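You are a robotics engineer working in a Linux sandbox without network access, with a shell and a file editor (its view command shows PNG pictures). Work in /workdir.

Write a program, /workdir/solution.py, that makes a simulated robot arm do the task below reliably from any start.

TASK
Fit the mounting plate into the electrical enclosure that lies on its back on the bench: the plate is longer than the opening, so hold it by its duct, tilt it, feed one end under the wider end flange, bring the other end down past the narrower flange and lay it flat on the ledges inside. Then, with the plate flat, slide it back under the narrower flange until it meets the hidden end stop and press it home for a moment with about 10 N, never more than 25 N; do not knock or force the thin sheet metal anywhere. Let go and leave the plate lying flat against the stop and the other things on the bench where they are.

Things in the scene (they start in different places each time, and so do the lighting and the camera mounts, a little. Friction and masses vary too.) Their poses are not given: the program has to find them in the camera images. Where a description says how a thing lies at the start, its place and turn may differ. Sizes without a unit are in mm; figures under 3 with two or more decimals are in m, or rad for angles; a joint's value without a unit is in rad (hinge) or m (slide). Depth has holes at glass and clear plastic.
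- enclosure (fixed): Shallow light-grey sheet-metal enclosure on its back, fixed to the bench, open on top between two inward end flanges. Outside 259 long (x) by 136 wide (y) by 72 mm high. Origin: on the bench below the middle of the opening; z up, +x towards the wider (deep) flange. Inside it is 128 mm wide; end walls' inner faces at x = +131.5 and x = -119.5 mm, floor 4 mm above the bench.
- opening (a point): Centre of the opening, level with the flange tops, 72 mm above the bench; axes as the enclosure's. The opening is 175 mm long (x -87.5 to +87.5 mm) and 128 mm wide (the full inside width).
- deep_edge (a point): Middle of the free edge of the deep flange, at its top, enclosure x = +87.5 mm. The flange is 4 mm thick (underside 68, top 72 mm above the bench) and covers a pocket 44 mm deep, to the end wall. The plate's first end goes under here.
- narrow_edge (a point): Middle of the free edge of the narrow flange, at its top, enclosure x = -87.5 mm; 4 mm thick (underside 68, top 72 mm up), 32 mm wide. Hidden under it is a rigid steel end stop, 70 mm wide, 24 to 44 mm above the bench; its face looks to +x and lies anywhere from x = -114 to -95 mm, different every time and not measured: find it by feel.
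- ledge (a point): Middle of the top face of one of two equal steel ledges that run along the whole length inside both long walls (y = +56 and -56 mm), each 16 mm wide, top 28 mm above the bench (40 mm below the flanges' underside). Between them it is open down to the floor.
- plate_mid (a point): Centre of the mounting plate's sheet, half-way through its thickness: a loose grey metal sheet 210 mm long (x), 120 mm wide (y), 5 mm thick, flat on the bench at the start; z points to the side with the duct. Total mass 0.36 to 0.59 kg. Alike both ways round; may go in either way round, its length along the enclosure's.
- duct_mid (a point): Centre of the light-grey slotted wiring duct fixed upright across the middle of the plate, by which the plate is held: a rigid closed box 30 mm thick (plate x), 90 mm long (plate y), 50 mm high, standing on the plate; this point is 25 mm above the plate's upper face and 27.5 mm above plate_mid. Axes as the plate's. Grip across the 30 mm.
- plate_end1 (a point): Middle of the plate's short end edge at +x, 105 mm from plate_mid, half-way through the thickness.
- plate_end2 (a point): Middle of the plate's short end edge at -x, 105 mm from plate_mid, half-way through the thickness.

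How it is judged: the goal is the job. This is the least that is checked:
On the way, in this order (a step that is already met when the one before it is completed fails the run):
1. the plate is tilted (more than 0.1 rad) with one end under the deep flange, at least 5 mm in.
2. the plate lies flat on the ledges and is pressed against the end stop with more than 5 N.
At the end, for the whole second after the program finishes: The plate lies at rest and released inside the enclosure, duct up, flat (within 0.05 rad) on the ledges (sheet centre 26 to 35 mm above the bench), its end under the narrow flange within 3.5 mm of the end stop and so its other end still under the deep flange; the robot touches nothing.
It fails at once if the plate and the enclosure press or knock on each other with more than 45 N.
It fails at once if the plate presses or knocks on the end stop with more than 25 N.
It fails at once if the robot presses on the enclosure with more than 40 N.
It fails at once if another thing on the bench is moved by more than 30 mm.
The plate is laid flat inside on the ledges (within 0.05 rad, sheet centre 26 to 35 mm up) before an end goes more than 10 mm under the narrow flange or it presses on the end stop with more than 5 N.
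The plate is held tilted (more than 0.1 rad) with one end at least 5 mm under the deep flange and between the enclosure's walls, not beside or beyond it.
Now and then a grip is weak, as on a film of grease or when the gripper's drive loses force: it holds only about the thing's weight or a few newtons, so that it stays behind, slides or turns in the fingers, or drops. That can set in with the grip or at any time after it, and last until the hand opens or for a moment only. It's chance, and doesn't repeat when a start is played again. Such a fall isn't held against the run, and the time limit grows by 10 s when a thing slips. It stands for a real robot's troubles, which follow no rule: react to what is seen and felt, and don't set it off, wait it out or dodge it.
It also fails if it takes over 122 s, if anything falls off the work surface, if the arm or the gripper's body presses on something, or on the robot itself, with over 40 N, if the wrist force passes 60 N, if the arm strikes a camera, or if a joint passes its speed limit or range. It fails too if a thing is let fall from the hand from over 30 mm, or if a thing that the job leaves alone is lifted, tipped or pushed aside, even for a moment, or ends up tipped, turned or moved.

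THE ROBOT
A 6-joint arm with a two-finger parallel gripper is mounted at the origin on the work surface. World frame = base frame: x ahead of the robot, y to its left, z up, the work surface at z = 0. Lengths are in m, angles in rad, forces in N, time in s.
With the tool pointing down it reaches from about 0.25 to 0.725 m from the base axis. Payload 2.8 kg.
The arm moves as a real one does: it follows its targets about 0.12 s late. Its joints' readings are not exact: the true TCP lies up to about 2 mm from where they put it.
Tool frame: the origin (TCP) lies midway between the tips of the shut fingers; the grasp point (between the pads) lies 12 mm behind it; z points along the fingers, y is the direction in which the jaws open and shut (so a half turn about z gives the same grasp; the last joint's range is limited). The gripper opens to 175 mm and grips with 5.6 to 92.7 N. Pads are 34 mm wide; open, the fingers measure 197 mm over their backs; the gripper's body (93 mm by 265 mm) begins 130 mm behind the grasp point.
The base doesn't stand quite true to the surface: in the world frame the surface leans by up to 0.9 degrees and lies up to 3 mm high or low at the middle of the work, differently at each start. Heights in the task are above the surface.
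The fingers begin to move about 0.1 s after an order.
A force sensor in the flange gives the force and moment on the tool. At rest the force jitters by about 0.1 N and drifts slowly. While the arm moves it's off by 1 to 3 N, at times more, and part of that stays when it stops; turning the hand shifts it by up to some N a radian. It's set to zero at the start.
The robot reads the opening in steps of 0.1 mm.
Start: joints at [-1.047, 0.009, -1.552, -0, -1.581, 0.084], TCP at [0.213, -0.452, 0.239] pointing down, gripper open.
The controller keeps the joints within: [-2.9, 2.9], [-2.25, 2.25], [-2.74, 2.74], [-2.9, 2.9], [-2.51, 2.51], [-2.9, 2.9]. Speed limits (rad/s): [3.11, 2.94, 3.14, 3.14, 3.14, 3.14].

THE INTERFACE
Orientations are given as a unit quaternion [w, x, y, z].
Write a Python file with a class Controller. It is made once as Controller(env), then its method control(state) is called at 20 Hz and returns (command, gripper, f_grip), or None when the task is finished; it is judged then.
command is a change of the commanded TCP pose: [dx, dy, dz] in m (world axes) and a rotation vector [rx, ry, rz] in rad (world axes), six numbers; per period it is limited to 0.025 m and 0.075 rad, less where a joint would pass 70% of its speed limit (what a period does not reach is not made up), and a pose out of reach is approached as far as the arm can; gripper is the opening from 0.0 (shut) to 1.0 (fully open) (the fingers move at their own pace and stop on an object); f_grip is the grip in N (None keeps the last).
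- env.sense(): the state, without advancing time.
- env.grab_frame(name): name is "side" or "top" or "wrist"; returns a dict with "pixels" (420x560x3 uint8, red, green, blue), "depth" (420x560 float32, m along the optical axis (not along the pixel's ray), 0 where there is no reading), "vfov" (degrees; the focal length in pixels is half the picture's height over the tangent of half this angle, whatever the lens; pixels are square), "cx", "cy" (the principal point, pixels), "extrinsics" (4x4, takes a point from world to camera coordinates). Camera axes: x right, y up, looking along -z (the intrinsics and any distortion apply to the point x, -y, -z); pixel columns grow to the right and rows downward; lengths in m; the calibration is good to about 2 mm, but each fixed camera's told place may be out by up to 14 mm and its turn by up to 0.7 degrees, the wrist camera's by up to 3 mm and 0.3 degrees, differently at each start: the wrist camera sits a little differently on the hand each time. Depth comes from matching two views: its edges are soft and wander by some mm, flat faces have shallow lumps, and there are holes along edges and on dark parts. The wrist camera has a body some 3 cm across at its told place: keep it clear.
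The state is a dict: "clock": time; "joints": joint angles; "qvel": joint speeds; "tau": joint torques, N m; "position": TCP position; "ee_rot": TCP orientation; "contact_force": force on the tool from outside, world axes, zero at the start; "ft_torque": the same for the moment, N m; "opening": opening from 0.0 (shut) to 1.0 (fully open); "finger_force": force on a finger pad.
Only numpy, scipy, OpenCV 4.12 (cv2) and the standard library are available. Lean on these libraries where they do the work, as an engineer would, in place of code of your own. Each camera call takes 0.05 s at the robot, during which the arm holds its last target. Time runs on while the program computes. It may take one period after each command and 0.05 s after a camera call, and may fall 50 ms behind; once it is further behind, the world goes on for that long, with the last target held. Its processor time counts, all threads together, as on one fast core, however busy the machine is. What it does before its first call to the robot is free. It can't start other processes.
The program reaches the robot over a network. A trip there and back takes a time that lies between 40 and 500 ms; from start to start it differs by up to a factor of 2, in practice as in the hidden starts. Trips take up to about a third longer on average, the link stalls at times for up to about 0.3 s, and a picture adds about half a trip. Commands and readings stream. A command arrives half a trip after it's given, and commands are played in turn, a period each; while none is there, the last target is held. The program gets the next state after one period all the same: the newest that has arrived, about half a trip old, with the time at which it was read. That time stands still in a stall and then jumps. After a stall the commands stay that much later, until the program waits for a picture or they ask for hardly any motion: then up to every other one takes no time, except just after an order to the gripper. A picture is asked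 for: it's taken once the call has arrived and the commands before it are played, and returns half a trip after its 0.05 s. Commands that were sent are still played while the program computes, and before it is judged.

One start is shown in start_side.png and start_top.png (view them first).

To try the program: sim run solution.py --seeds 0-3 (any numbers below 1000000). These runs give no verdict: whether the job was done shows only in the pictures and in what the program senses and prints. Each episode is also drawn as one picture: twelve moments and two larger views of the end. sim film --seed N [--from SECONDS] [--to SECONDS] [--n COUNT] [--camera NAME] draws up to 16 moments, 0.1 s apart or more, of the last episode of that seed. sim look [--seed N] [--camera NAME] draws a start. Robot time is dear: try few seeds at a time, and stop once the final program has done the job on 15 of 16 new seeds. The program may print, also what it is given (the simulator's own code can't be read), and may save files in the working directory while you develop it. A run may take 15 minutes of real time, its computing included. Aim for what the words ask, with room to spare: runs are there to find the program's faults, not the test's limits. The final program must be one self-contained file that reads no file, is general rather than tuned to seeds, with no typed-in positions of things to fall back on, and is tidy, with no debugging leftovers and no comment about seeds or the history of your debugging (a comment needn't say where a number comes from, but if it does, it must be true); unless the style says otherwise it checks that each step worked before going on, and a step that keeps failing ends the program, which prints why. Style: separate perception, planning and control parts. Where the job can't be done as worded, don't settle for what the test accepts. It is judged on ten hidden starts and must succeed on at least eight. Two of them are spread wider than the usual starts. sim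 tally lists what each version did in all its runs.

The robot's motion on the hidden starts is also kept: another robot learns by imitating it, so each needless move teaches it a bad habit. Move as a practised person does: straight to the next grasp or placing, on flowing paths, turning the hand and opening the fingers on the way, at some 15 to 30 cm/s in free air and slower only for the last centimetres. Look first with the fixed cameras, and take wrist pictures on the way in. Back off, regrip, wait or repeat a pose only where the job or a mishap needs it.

View /workdir/start_side.png

View /workdir/start_top.png

```bash
cd /workdir; ls -la; sim --help; sim run --help; sim film --help; sim look --help; nproc; python3 -c "import cv2,scipy,numpy;print(cv2.__version__,scipy.__version__,numpy.__version__)"; python3 -c "import matplotlib"
```

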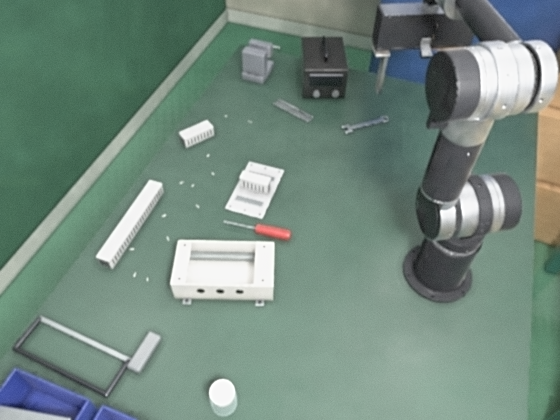

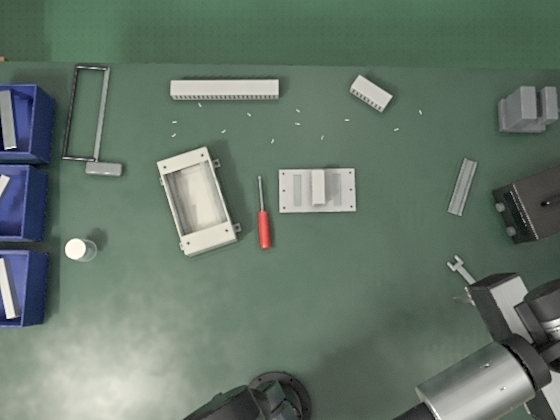

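```text
total 624
drwxr-xr-x  3 agent agent   4096 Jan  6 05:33 .
drwxr-xr-x 23 root  root    4096 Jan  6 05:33 ..
drwxr-xr-x  2 agent agent   4096 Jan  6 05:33 pics
-rw-r--r--  1 agent agent 329473 Jan  1  1970 start_side.png
-rw-r--r--  1 agent agent 291422 Jan  1  1970 start_top.png
usage: sim [-h] {run,look,film,tally} ...

positional arguments:
  {run,look,film,tally}

options:
  -h, --help            show this help message and exit
usage: sim run [-h] [--seeds SEEDS] [--film] program

positional arguments:
  program

options:
  -h, --help     show this help message and exit
  --seeds SEEDS
  --film
usage: sim film [-h] [--seed SEED] [--from START] [--to STOP] [--n N]
                [--camera CAMERA]

options:
  -h, --help       show this help message and exit
  --seed SEED
  --from START
  --to STOP
  --n N
  --camera CAMERA
usage: sim look [-h] [--seed SEED] [--camera CAMERA]

options:
  -h, --help       show this help message and exit
  --seed SEED
  --camera CAMERA
4
4.12.0 1.16.1 2.3.5
Traceback (most recent call last):
  File "<string>", line 1, in <module>
    import matplotlib
ModuleNotFoundError: No module named 'matplotlib'
```

```bash
cd /workdir; mkdir -p dev data; cat > dev/grab.py <<'E'
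import numpy as np, pickle, time, os
class Controller:
    def __init__(s, env):
        s.env=env
    def control(s, st):
        d={'st':st}
        for n in ('top','side','wrist'):
            d[n]=s.env.grab_frame(n); print(n, s.env.sense()['clock'])
        k=len([f for f in os.listdir('/workdir/data') if f.startswith('g')])
        name='/workdir/data/g_%d.pkl'%(int(abs(d['top']['extrinsics'][0,3])*1e7)%100000)
        pickle.dump(d,open(name,'wb')); print(name)
        print(st)
        for n in ('top','side','wrist'):
            print(n,{k:v for k,v in d[n].items() if k not in('pixels','depth')}, np.linalg.inv(d[n]['extrinsics']))
        return None
E
time sim run dev/grab.py --seeds 0-1; ls data pics; sim tally
```

```bash
cd /workdir; for s in 1 2 3 4 5 6; do sim look --seed $s --camera top; done; ls pics
```

```text
seed 0: ran (2.58 s)
  peaks (forces smoothed over 0.04 s; joint_speed as a share of its limit): {'wrist_N': 0.03, 'joint_speed': 0.0}
  printed:
    top 0.3
    side 0.725
    wrist 1.1417
    /workdir/data/g_46287.pkl
    {'clock': 0.0, 'joints': array([-1.04741561e+00,  8.91035069e-03, -1.55230898e+00,  1.18977450e-04,
           -1.58090512e+00,  8.35534720e-02]), 'qvel': array([ 7.08744001e-04, -3.38095409e-04, -4.78446553e-04, -5.53069935e-04,
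           -1.13048493e-03,  3.89417411e-05]), 'tau': array([-1.33381597e-01, -2.55590015e+01,  3.14614927e+01, -1.21484312e+00,
            3.57089522e-02,  2.85190078e-03]), 'position': array([ 0.21286904, -0.45234043,  0.23825343]), 'ee_rot': array([-1.75951717e-04,  8.44329353e-01, -5.35824476e-01, -2.08041173e-04]), 'contact_force': array([0., 0., 0.]), 'ft_torque': array([-3.26394619e-05, -4.59247656e-04,  2.77803683e-04]), 'finger_force': 0.0, 'opening': 1.0001143249113982}
    top {'vfov': 45.65947153008033, 'cx': 281.9270740685485, 'cy': 210.1170459658014, 'extrinsics': array([[-0.01300459, -0.99988719, -0.00751573, -0.03462873],
           [ 0.98815763, -0.01400059,  0.15280209, -0.51826668],
           [-0.15289008, -0.00543959,  0.98822823, -1.27496387],
           [ 0.        ,  0.        ,  0.        ,  1.        ]])} [[-0.01300459  0.98815763 -0.15289008  0.31674952]
     [-0.99988719 -0.01400059 -0.00543959 -0.04881614]
     [-0.00751573  0.15280209  0.98822823  1.33888726]
     [ 0.          0.          0.          1.        ]]
    side {'vfov': 46.66643546562412, 'cx': 272.4211087071633, 'cy': 201.07203637471773, 'extrinsics': array([[-0.92129586, -0.3885915 ,  0.01451155,  0.44985096],
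           [ 0.3048323 , -0.69853823,  0.64739602, -0.21972641],
           [-0.24143571,  0.60086686,  0.76201562, -1.29722967],
           [ 0.        ,  0.        ,  0.        ,  1.        ]])} [[-0.92129586  0.3048323  -0.24143571  0.16822797]
     [-0.3885915  -0.69853823  0.60086686  0.80078328]
     [ 0.01451155  0.64739602  0.76201562  1.12423124]
     [ 0.          0.          0.          1.        ]]
    wrist {'vfov': 52.696658558251634, 'cx': 272.00757768006264, 'cy': 210.87274878229434, 'extrinsics': array([[-9.04368897e-01, -4.26751046e-01, -6.64704601e-04,
            -4.39506740e-03],
           [ 4.17525242e-01, -8.84493334e-01, -2.08192733e-01,
            -4.62869415e-01],
           [ 8.82585397e-02, -1.88560563e-01,  9.78087595e-01,
            -5.89226909e-01],
           [ 0.00000000e+00,  0.00000000e+00,  0.00000000e+00,
             1.00000000e+00]])} [[-9.04368897e-01  4.17525242e-01  8.82585397e-02  2.41289209e-01]
     [-4.26751046e-01 -8.84493334e-01 -1.88560563e-01 -5.22385469e-01]
     [-6.64704601e-04 -2.08192733e-01  9.78087595e-01  4.79946561e-01]
     [ 0.00000000e+00  0.00000000e+00  0.00000000e+00  1.00000000e+00]]
seed 1: ran (2.47 s)
  peaks (forces smoothed over 0.04 s; joint_speed as a share of its limit): {'wrist_N': 0.02, 'joint_speed': 0.0}
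  printed:
    top 0.275
    side 0.6667
    wrist 1.0583
    /workdir/data/g_70045.pkl
    {'clock': 0.0, 'joints': array([-1.04740028e+00,  8.92641082e-03, -1.55299769e+00,  9.04518253e-05,
           -1.58089762e+00,  8.36108406e-02]), 'qvel': array([-2.06565661e-04,  2.46201508e-04, -1.19155103e-03, -2.08158641e-05,
            1.69824663e-03,  1.08757202e-03]), 'tau': array([ 2.68901237e-01, -3.32498681e+01,  2.56827531e+01, -1.14143662e+00,
            3.40459371e-02,  6.60338199e-03]), 'position': array([ 0.21272853, -0.4521049 ,  0.23790602]), 'ee_rot': array([-3.24884249e-04,  8.44317876e-01, -5.35842275e-01, -5.23589043e-04]), 'contact_force': array([0., 0., 0.]), 'ft_torque': array([0.00532294, 0.00354842, 0.00200574]), 'finger_force': 0.0, 'opening': 1.0001143249113982}
    top {'vfov': 45.65947153008033, 'cx': 281.9270740685485, 'cy': 210.1170459658014, 'extrinsics': array([[-0.02009573, -0.99977016, -0.00746953, -0.00700452],
           [ 0.98874854, -0.02098075,  0.14810849, -0.50252477],
           [-0.14823116, -0.00440914,  0.98894291, -1.29398194],
           [ 0.        ,  0.        ,  0.        ,  1.        ]])} [[-0.02009573  0.98874854 -0.14823116  0.30492143]
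     [-0.99977016 -0.02098075 -0.00440914 -0.0232516 ]
     [-0.00746953  0.14810849  0.98894291  1.35405013]
     [ 0.          0.          0.          1.        ]]
    side {'vfov': 46.66643546562412, 'cx': 272.4211087071633, 'cy': 201.07203637471773, 'extrinsics': array([[-0.93558922, -0.35308725,  0.00148709,  0.45933098],
           [ 0.26878067, -0.70945489,  0.65148347, -0.20243037],
           [-0.22897548,  0.60992061,  0.75866137, -1.32203846],
           [ 0.        ,  0.        ,  0.        ,  1.        ]])} [[-0.93558922  0.26878067 -0.22897548  0.18144009]
     [-0.35308725 -0.70945489  0.60992061  0.8249072 ]
     [ 0.00148709  0.65148347  0.75866137  1.13417648]
     [ 0.          0.          0.          1.        ]]
    wrist {'vfov': 52.696658558251634, 'cx': 272.00757768006264, 'cy': 210.87274878229434, 'extrinsics': array([[-9.04371902e-01, -4.26744785e-01, -5.93194217e-04,
            -4.43855883e-03],
           [ 4.17436121e-01, -8.84354202e-01, -2.08961075e-01,
            -4.62376017e-01],
           [ 8.86484551e-02, -1.89226145e-01,  9.77923779e-01,
            -5.89123089e-01],
           [ 0.00000000e+00,  0.00000000e+00,  0.00000000e+00,
             1.00000000e+00]])} [[-9.04371902e-01  4.17436121e-01  8.86484551e-02  2.41223195e-01]
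     [-4.26744785e-01 -8.84354202e-01 -1.89226145e-01 -5.22275796e-01]
     [-5.93194217e-04 -2.08961075e-01  9.77923779e-01  4.79496255e-01]
     [ 0.00000000e+00  0.00000000e+00  0.00000000e+00  1.00000000e+00]]
2 run
data:
g_46287.pkl
g_70045.pkl

pics:
version 1, dev/grab.py: 2 runs, on seeds 0-1; peak wrist force 0 N, highest fall 0 mm, largest shift of a thing to be left alone 0 mm
The program as it stands hasn't run.

real	0m4.573s
user	0m0.042s
sys	0m0.004s
```

```text
picture: /workdir/pics/look_1.png
picture: /workdir/pics/look_2.png
picture: /workdir/pics/look_3.png
picture: /workdir/pics/look_4.png
picture: /workdir/pics/look_5.png
picture: /workdir/pics/look_6.png
look_1.png
look_2.png
look_3.png
look_4.png
look_5.png
look_6.png
```

```bash
cd /workdir; for s in 7 8 9; do sim look --seed $s --camera top; done; python3 -c "
import cv2,numpy as np,pickle
I=[cv2.imread(f'pics/look_{i}.png') for i in range(1,10)]
print(I[0].shape)
cv2.imwrite('pics/m.png',np.vstack([np.hstack(I[i:i+3]) for i in (0,3,6)]))
d=pickle.load(open('data/g_46287.pkl','rb'))
rows=[]
for n in ('top','side','wrist'):
    f=d[n];D=f['depth'];F=210/np.tan(np.radians(f['vfov']/2));v,u=np.mgrid[:420,:560]
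    P=np.stack([(u-f['cx'])/F*D,-(v-f['cy'])/F*D,-D],-1);T=np.linalg.inv(f['extrinsics']);W=P@T[:3,:3].T+T[:3,3]
    c=cv2.applyColorMap(np.clip((W[...,2]+.02)/.11*255,0,255).astype('uint8'),cv2.COLORMAP_TURBO);c[D==0]=0
    rows.append(np.hstack([f['pixels'][...,::-1],c]))
cv2.imwrite('pics/d.png',cv2.resize(np.vstack(rows),None,fx=1.4,fy=1.4))
"
```

View /workdir/pics/m.png

View /workdir/pics/d.png

```text
picture: /workdir/pics/look_7.png
picture: /workdir/pics/look_8.png
picture: /workdir/pics/look_9.png
(420, 560, 3)
```

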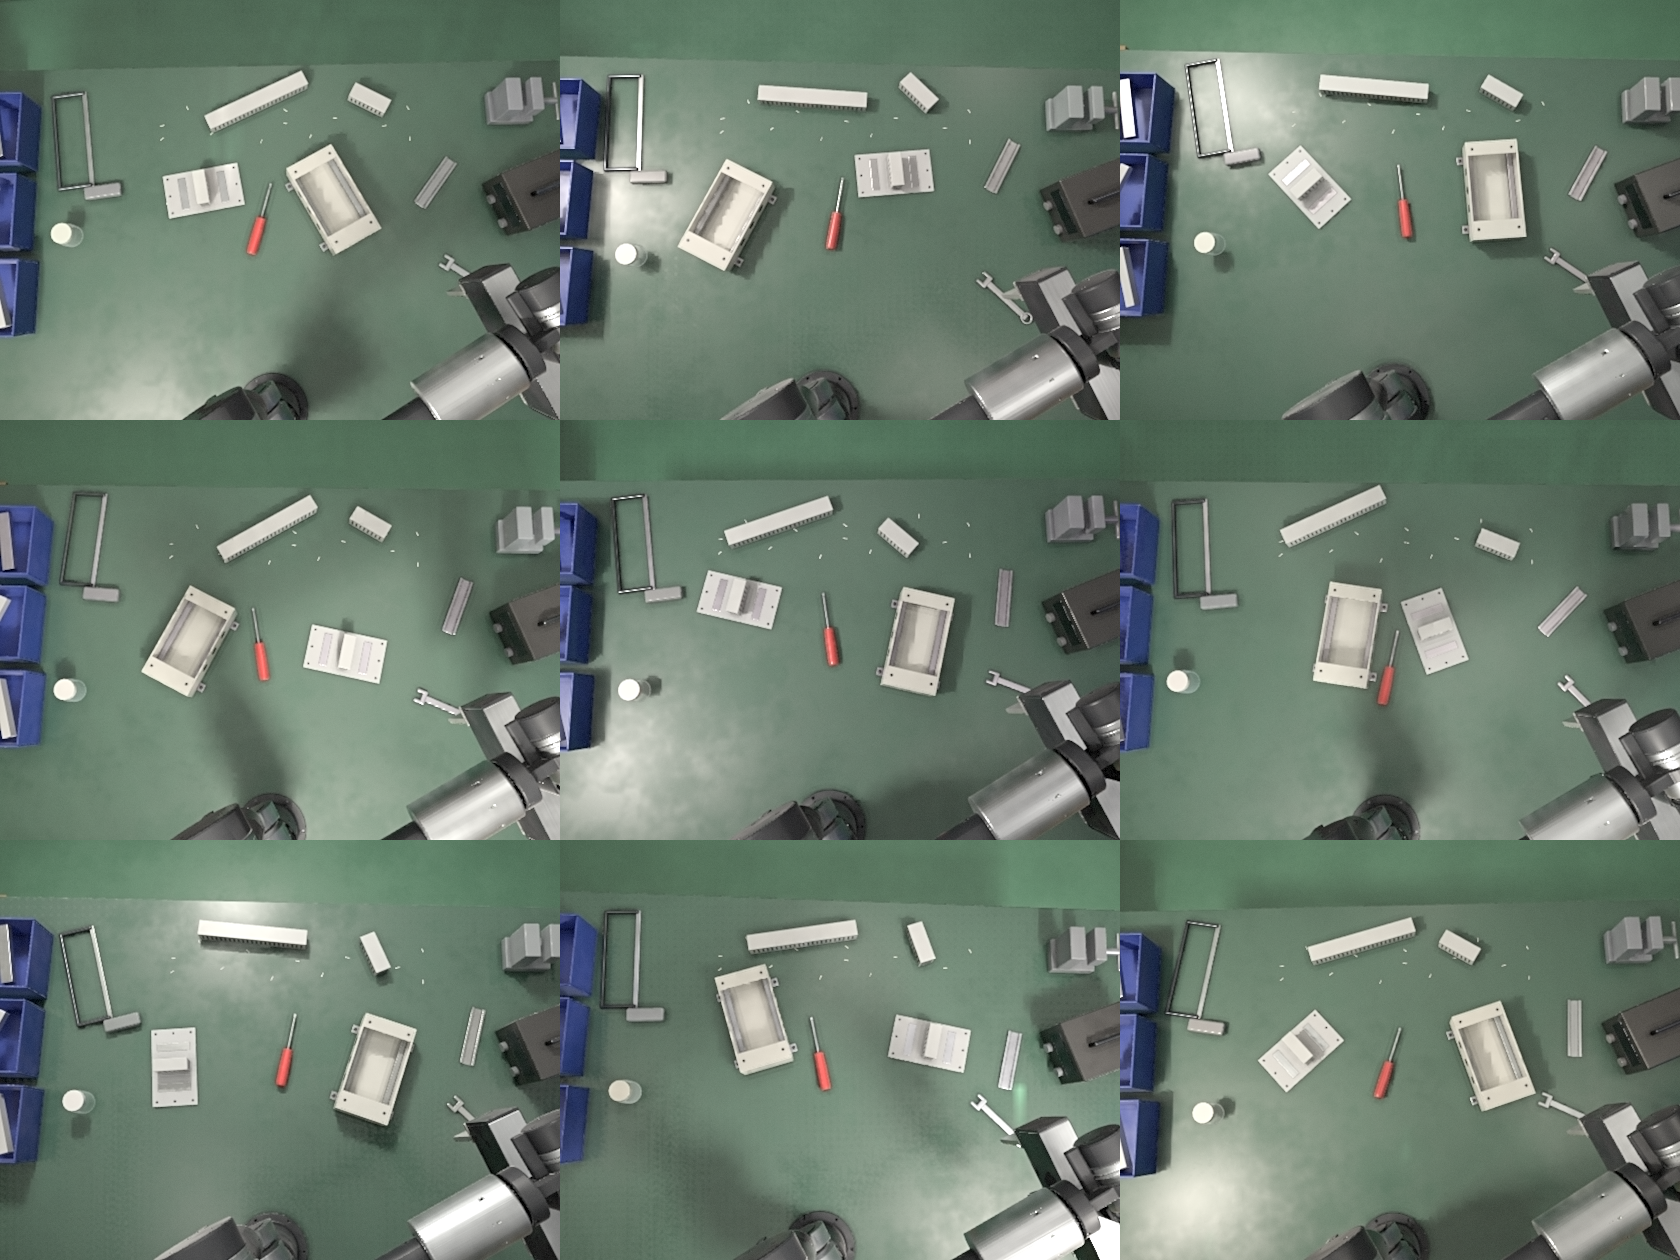

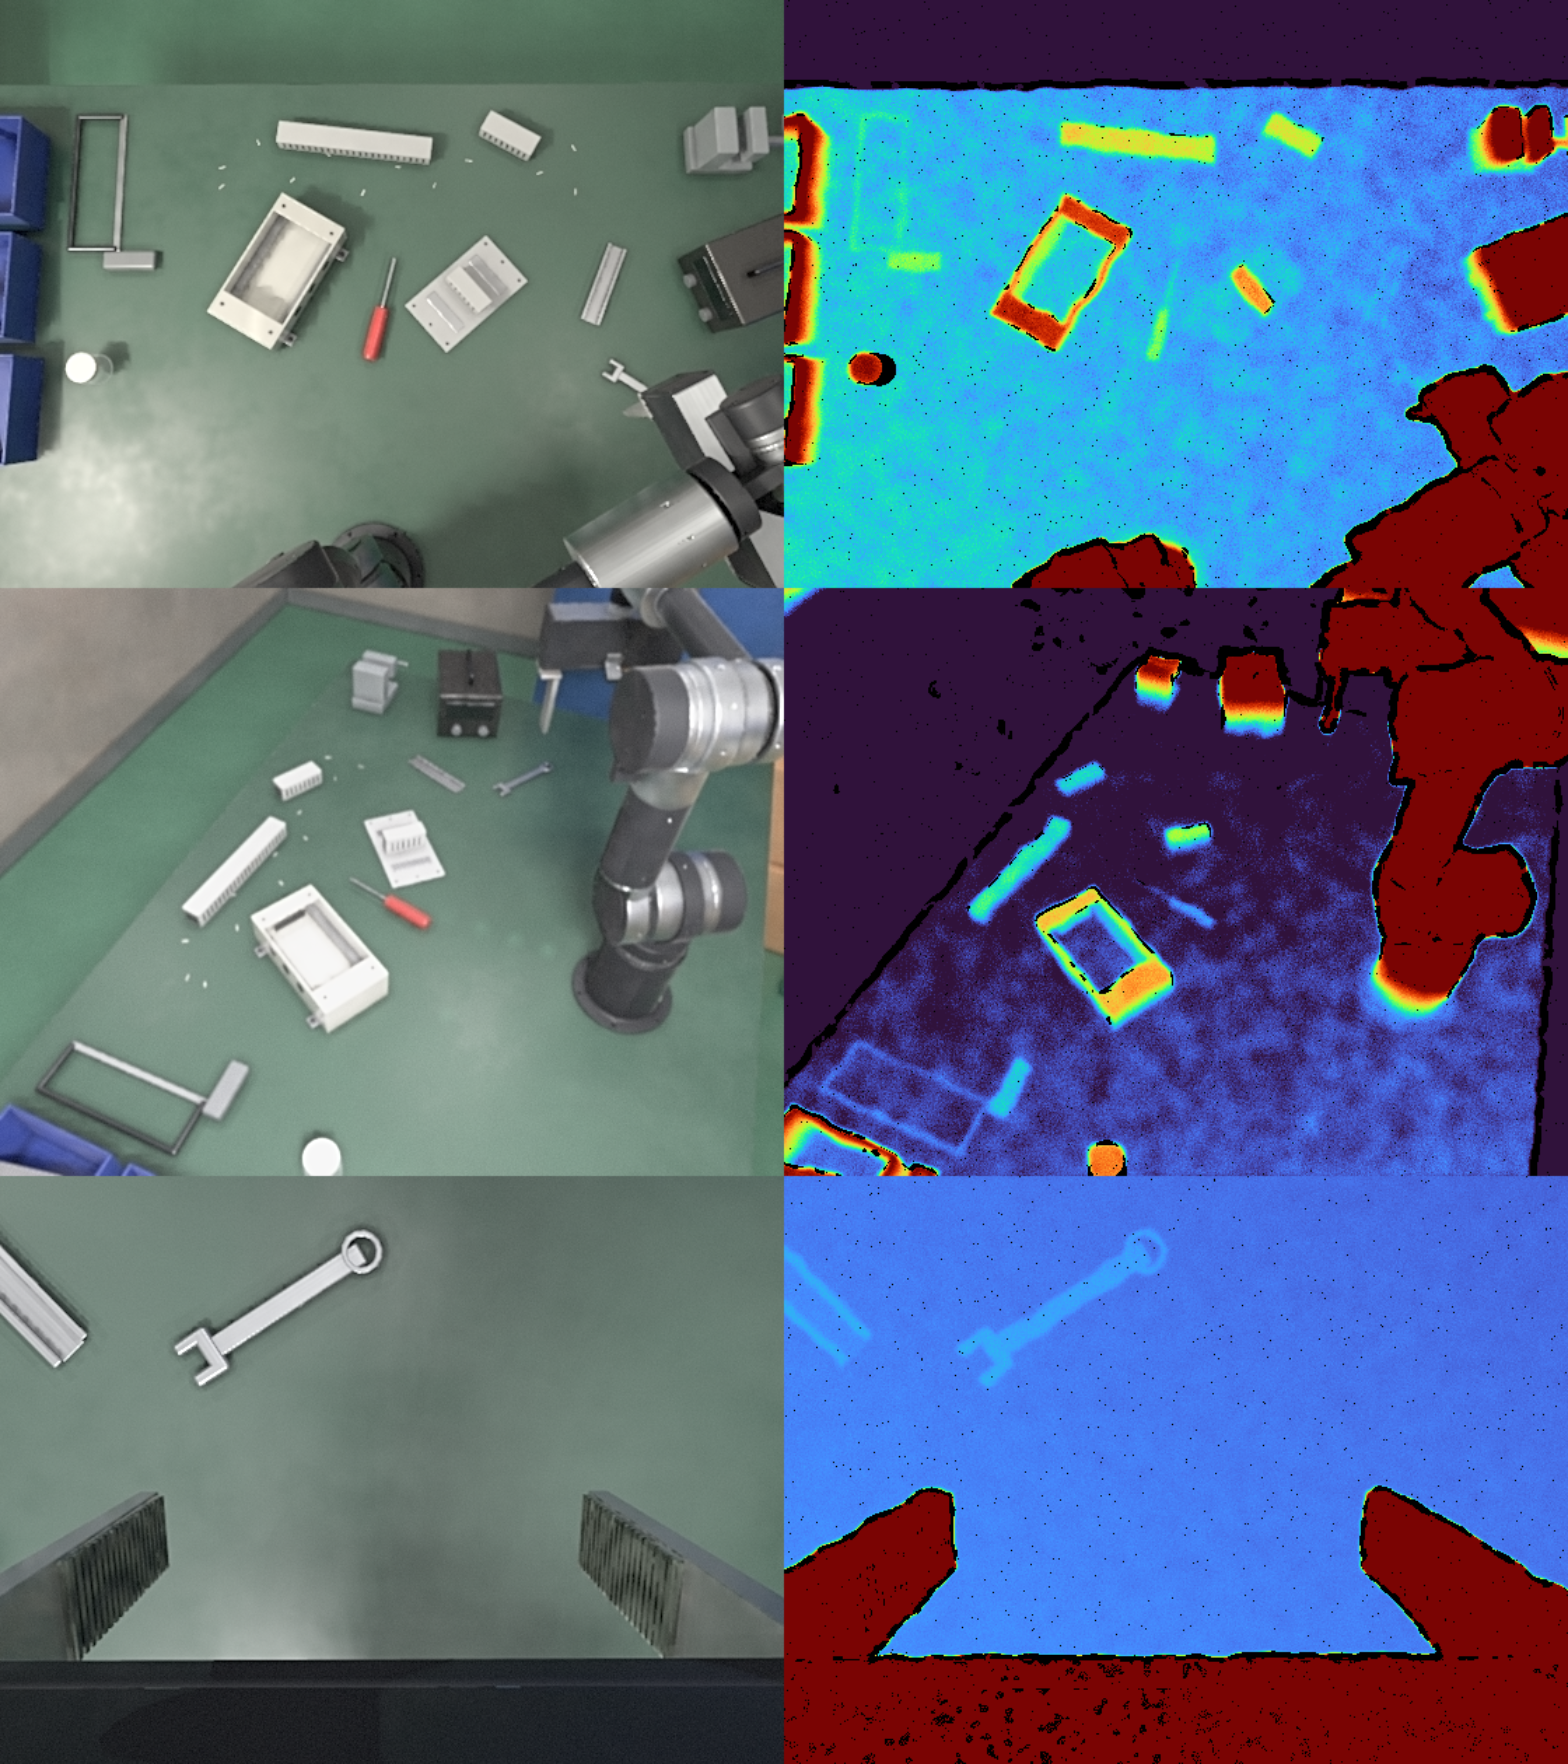

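```bash
cd /workdir; cat > dev/p0.py <<'E'
import cv2
import numpy as np
from scipy.spatial.transform import Rotation as Rot

def pose(R=np.eye(3), p=(0,0,0)):
    T=np.eye(4); T[:3,:3]=R; T[:3,3]=p; return T
def apply(T,P): return P@T[:3,:3].T+T[:3,3]
def rz(a): return Rot.from_euler('z',a).as_matrix()
class View:
    def __init__(s,f):
        s.rgb=f['pixels']; s.depth=f['depth']; s.f=s.depth.shape[0]/2/np.tan(np.radians(f['vfov'])/2)
        s.c=np.array([f['cx'],f['cy']]); s.E=np.array(f['extrinsics']); s.T=np.linalg.inv(s.E)
        v,u=np.indices(s.depth.shape); D=s.depth
        s.P=apply(s.T,np.stack([(u-s.c[0])/s.f*D,-(v-s.c[1])/s.f*D,-D],-1))
    def project(s,P):
        Q=apply(s.E,P); return s.c+s.f*Q[...,:2]*[1,-1]/-Q[...,2:]
def bench(v):
    P=v.P[::4,::4][v.depth[::4,::4]>0]
    P=P[(abs(P[:,2])<.05)&(np.hypot(P[:,0],P[:,1])<.85)&(P[:,0]>.1)]
    A=np.c_[P[:,:2],np.ones(len(P))]; c=np.array([0,0,np.median(P[:,2])])
    for t in (.02,.01,.006,.004):
        k=abs(A@c-P[:,2])<t; c=np.linalg.lstsq(A[k],P[k,2],rcond=None)[0]
    return c
def coarse(v):
    c=bench(v); h=v.P[...,2]-v.P[...,:2]@c[:2]-c[2]
    r=np.hypot(v.P[...,0],v.P[...,1])
    m=((h>.045)&(v.depth>0)).astype('uint8')
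    m=cv2.morphologyEx(m,cv2.MORPH_CLOSE,np.ones((3,3)))
    n,L,S,_=cv2.connectedComponentsWithStats(m)
    out=[]
    for i in range(1,n):
        k=(L==i)&(v.depth>0)&(h>.045)
        if k.sum()<60: continue
        (x,y),(a,b),t=cv2.minAreaRect(v.P[k][:,:2].astype('float32'))
        t=np.radians(t)
        if a<b: a,b,t=b,a,t+np.pi/2
        out.append((x,y,a,b,t,np.percentile(h[k],80),v.P[k],h[k]))
    return c,out
E
python3 -c "
import sys,pickle,glob;sys.path.insert(0,'dev')
from p0 import *
for g in glob.glob('data/g*'):
    d=pickle.load(open(g,'rb'))
    for n in ('top','side'):
        c,o=coarse(View(d[n]));print(n,c)
        for q in o:print('  ',np.round(q[:6],3))
    print('wrist',bench(View(d['wrist'])))
    st=d['st'];T=pose(Rot.from_quat(st['ee_rot'],scalar_first=True).as_matrix(),st['position']);print(np.round(np.linalg.inv(T)@View(d['wrist']).T,4))
    w=View(d['wrist']);Q=apply(np.linalg.inv(T),w.P[w.depth>0]);Q=Q[Q[:,2]<.02]
    for z in np.arange(0,-.15,-.01):
        k=(abs(Q[:,2]-z)<.002)&(Q[:,1]>0)
        if k.sum():print(round(z,2),np.round(np.percentile(Q[k,:2],[2,98],axis=0).T.ravel(),4))
"
```

```text
top [-0.01610214  0.00838064  0.00299711]
   [ 0.801 -0.695  0.176  0.128  1.561  0.118]
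   [0.732 0.703 0.212 0.091 0.066 0.093]
   [ 0.53  -0.153  0.268  0.152  0.477  0.072]
   [ 0.533 -0.693  0.221  0.169  2.03   0.132]
   [0.516 0.693 0.216 0.078 0.073 0.094]
   [0.569 0.203 0.087 0.031 0.198 0.056]
   [0.451 0.561 0.066 0.051 1.124 0.074]
   [0.29  0.675 0.201 0.076 0.051 0.095]
   [ 0.151 -0.397  0.476  0.386  1.624  0.678]
   [0.084 0.029 0.219 0.144 1.251 0.672]
side [-0.01665127 -0.00399165 -0.00210026]
   [ 1.662 -0.587  0.724  0.062  1.555  0.216]
   [ 0.077 -0.59   1.438  0.722  1.574  0.663]
   [ 0.543 -0.727  0.254  0.171  1.864  0.132]
   [ 0.815 -0.73   0.229  0.112  1.905  0.113]
   [ 0.539 -0.189  0.265  0.173  0.475  0.071]
   [0.577 0.171 0.09  0.043 0.146 0.055]
   [0.722 0.677 0.29  0.104 0.014 0.098]
   [0.464 0.53  0.062 0.05  2.645 0.075]
wrist [-0.01367336  0.00092134  0.00628559]
[[ 1.100e-03  9.782e-01  2.078e-01  7.530e-02]
 [ 1.000e+00 -1.200e-03  4.000e-04  4.100e-03]
 [ 6.000e-04  2.078e-01 -9.782e-01 -2.417e-01]
 [ 0.000e+00  0.000e+00  0.000e+00  1.000e+00]]
0.0 [-0.0204  0.015   0.0871  0.1132]
-0.01 [-0.0202  0.0167  0.0852  0.0956]
-0.02 [-0.0186  0.0172  0.0852  0.0971]
-0.03 [-0.0191  0.0174  0.0854  0.1016]
-0.04 [-0.02    0.0169  0.0851  0.1   ]
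-0.05 [-0.021   0.0164  0.0847  0.0982]
-0.06 [-0.0153  0.0168  0.0853  0.1098]
-0.07 [-0.0147  0.0168  0.0851  0.0974]
-0.08 [-0.012   0.0165  0.0856  0.0967]
-0.09 [-0.007   0.017   0.0874  0.0991]
-0.1 [-0.002   0.0172  0.0875  0.0974]
-0.11 [0.0034 0.0174 0.0843 0.0971]
-0.12 [0.0076 0.0173 0.0631 0.0929]
-0.13 [0.0119 0.0149 0.0086 0.0871]
-0.14 [0.0178 0.02   0.0028 0.0776]
top [-0.00253994  0.01041747  0.00666502]
   [ 0.816 -0.712  0.173  0.125  1.559  0.118]
   [0.769 0.673 0.226 0.076 0.063 0.094]
   [0.562 0.177 0.266 0.151 2.613 0.072]
   [ 0.537 -0.687  0.178  0.178  0.286  0.132]
   [0.543 0.666 0.219 0.056 0.064 0.096]
   [ 0.524 -0.177  0.093  0.032  0.667  0.057]
   [0.387 0.53  0.066 0.052 1.283 0.076]
   [0.314 0.646 0.189 0.059 0.081 0.095]
   [ 0.211 -0.456  0.53   0.38   1.438  0.683]
   [0.108 0.053 0.257 0.156 1.422 0.675]
side [-0.01044527  0.01414913 -0.01416733]
   [ 2.05  -0.666  0.147  0.038  1.544  0.077]
   [ 0.119 -0.592  1.445  0.677  1.544  0.665]
   [ 0.541 -0.728  0.244  0.179  1.923  0.133]
   [ 0.815 -0.706  0.188  0.121  1.867  0.117]
   [ 0.512 -0.183  0.095  0.042  0.621  0.057]
   [0.55  0.171 0.28  0.15  2.622 0.072]
   [0.713 0.658 0.265 0.06  0.175 0.096]
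   [0.367 0.522 0.053 0.052 2.045 0.075]
   [0.758 0.712 0.072 0.025 0.414 0.098]
wrist [0.00201113 0.01088355 0.0012904 ]
[[ 1.100e-03  9.782e-01  2.077e-01  7.530e-02]
 [ 1.000e+00 -1.200e-03  4.000e-04  4.100e-03]
 [ 6.000e-04  2.077e-01 -9.782e-01 -2.417e-01]
 [ 0.000e+00  0.000e+00  0.000e+00  1.000e+00]]
0.0 [-0.0271  0.0155  0.0896  0.1496]
-0.01 [-0.0215  0.0167  0.0882  0.1015]
-0.02 [-0.0169  0.0164  0.0883  0.1145]
-0.03 [-0.0183  0.016   0.088   0.1062]
-0.04 [-0.0155  0.0161  0.088   0.1072]
-0.05 [-0.0203  0.0169  0.0883  0.1031]
-0.06 [-0.0184  0.0162  0.0882  0.1016]
-0.07 [-0.0154  0.0168  0.0885  0.1015]
-0.08 [-0.0139  0.016   0.0887  0.098 ]
-0.09 [-0.0083  0.0163  0.0911  0.1009]
-0.1 [-0.0034  0.016   0.0908  0.1015]
-0.11 [0.0017 0.0163 0.0882 0.0989]
-0.12 [0.0067 0.0162 0.0761 0.0933]
-0.13 [0.0113 0.0141 0.0033 0.0855]
-0.14 [0.0168 0.0188 0.0039 0.0778]
```

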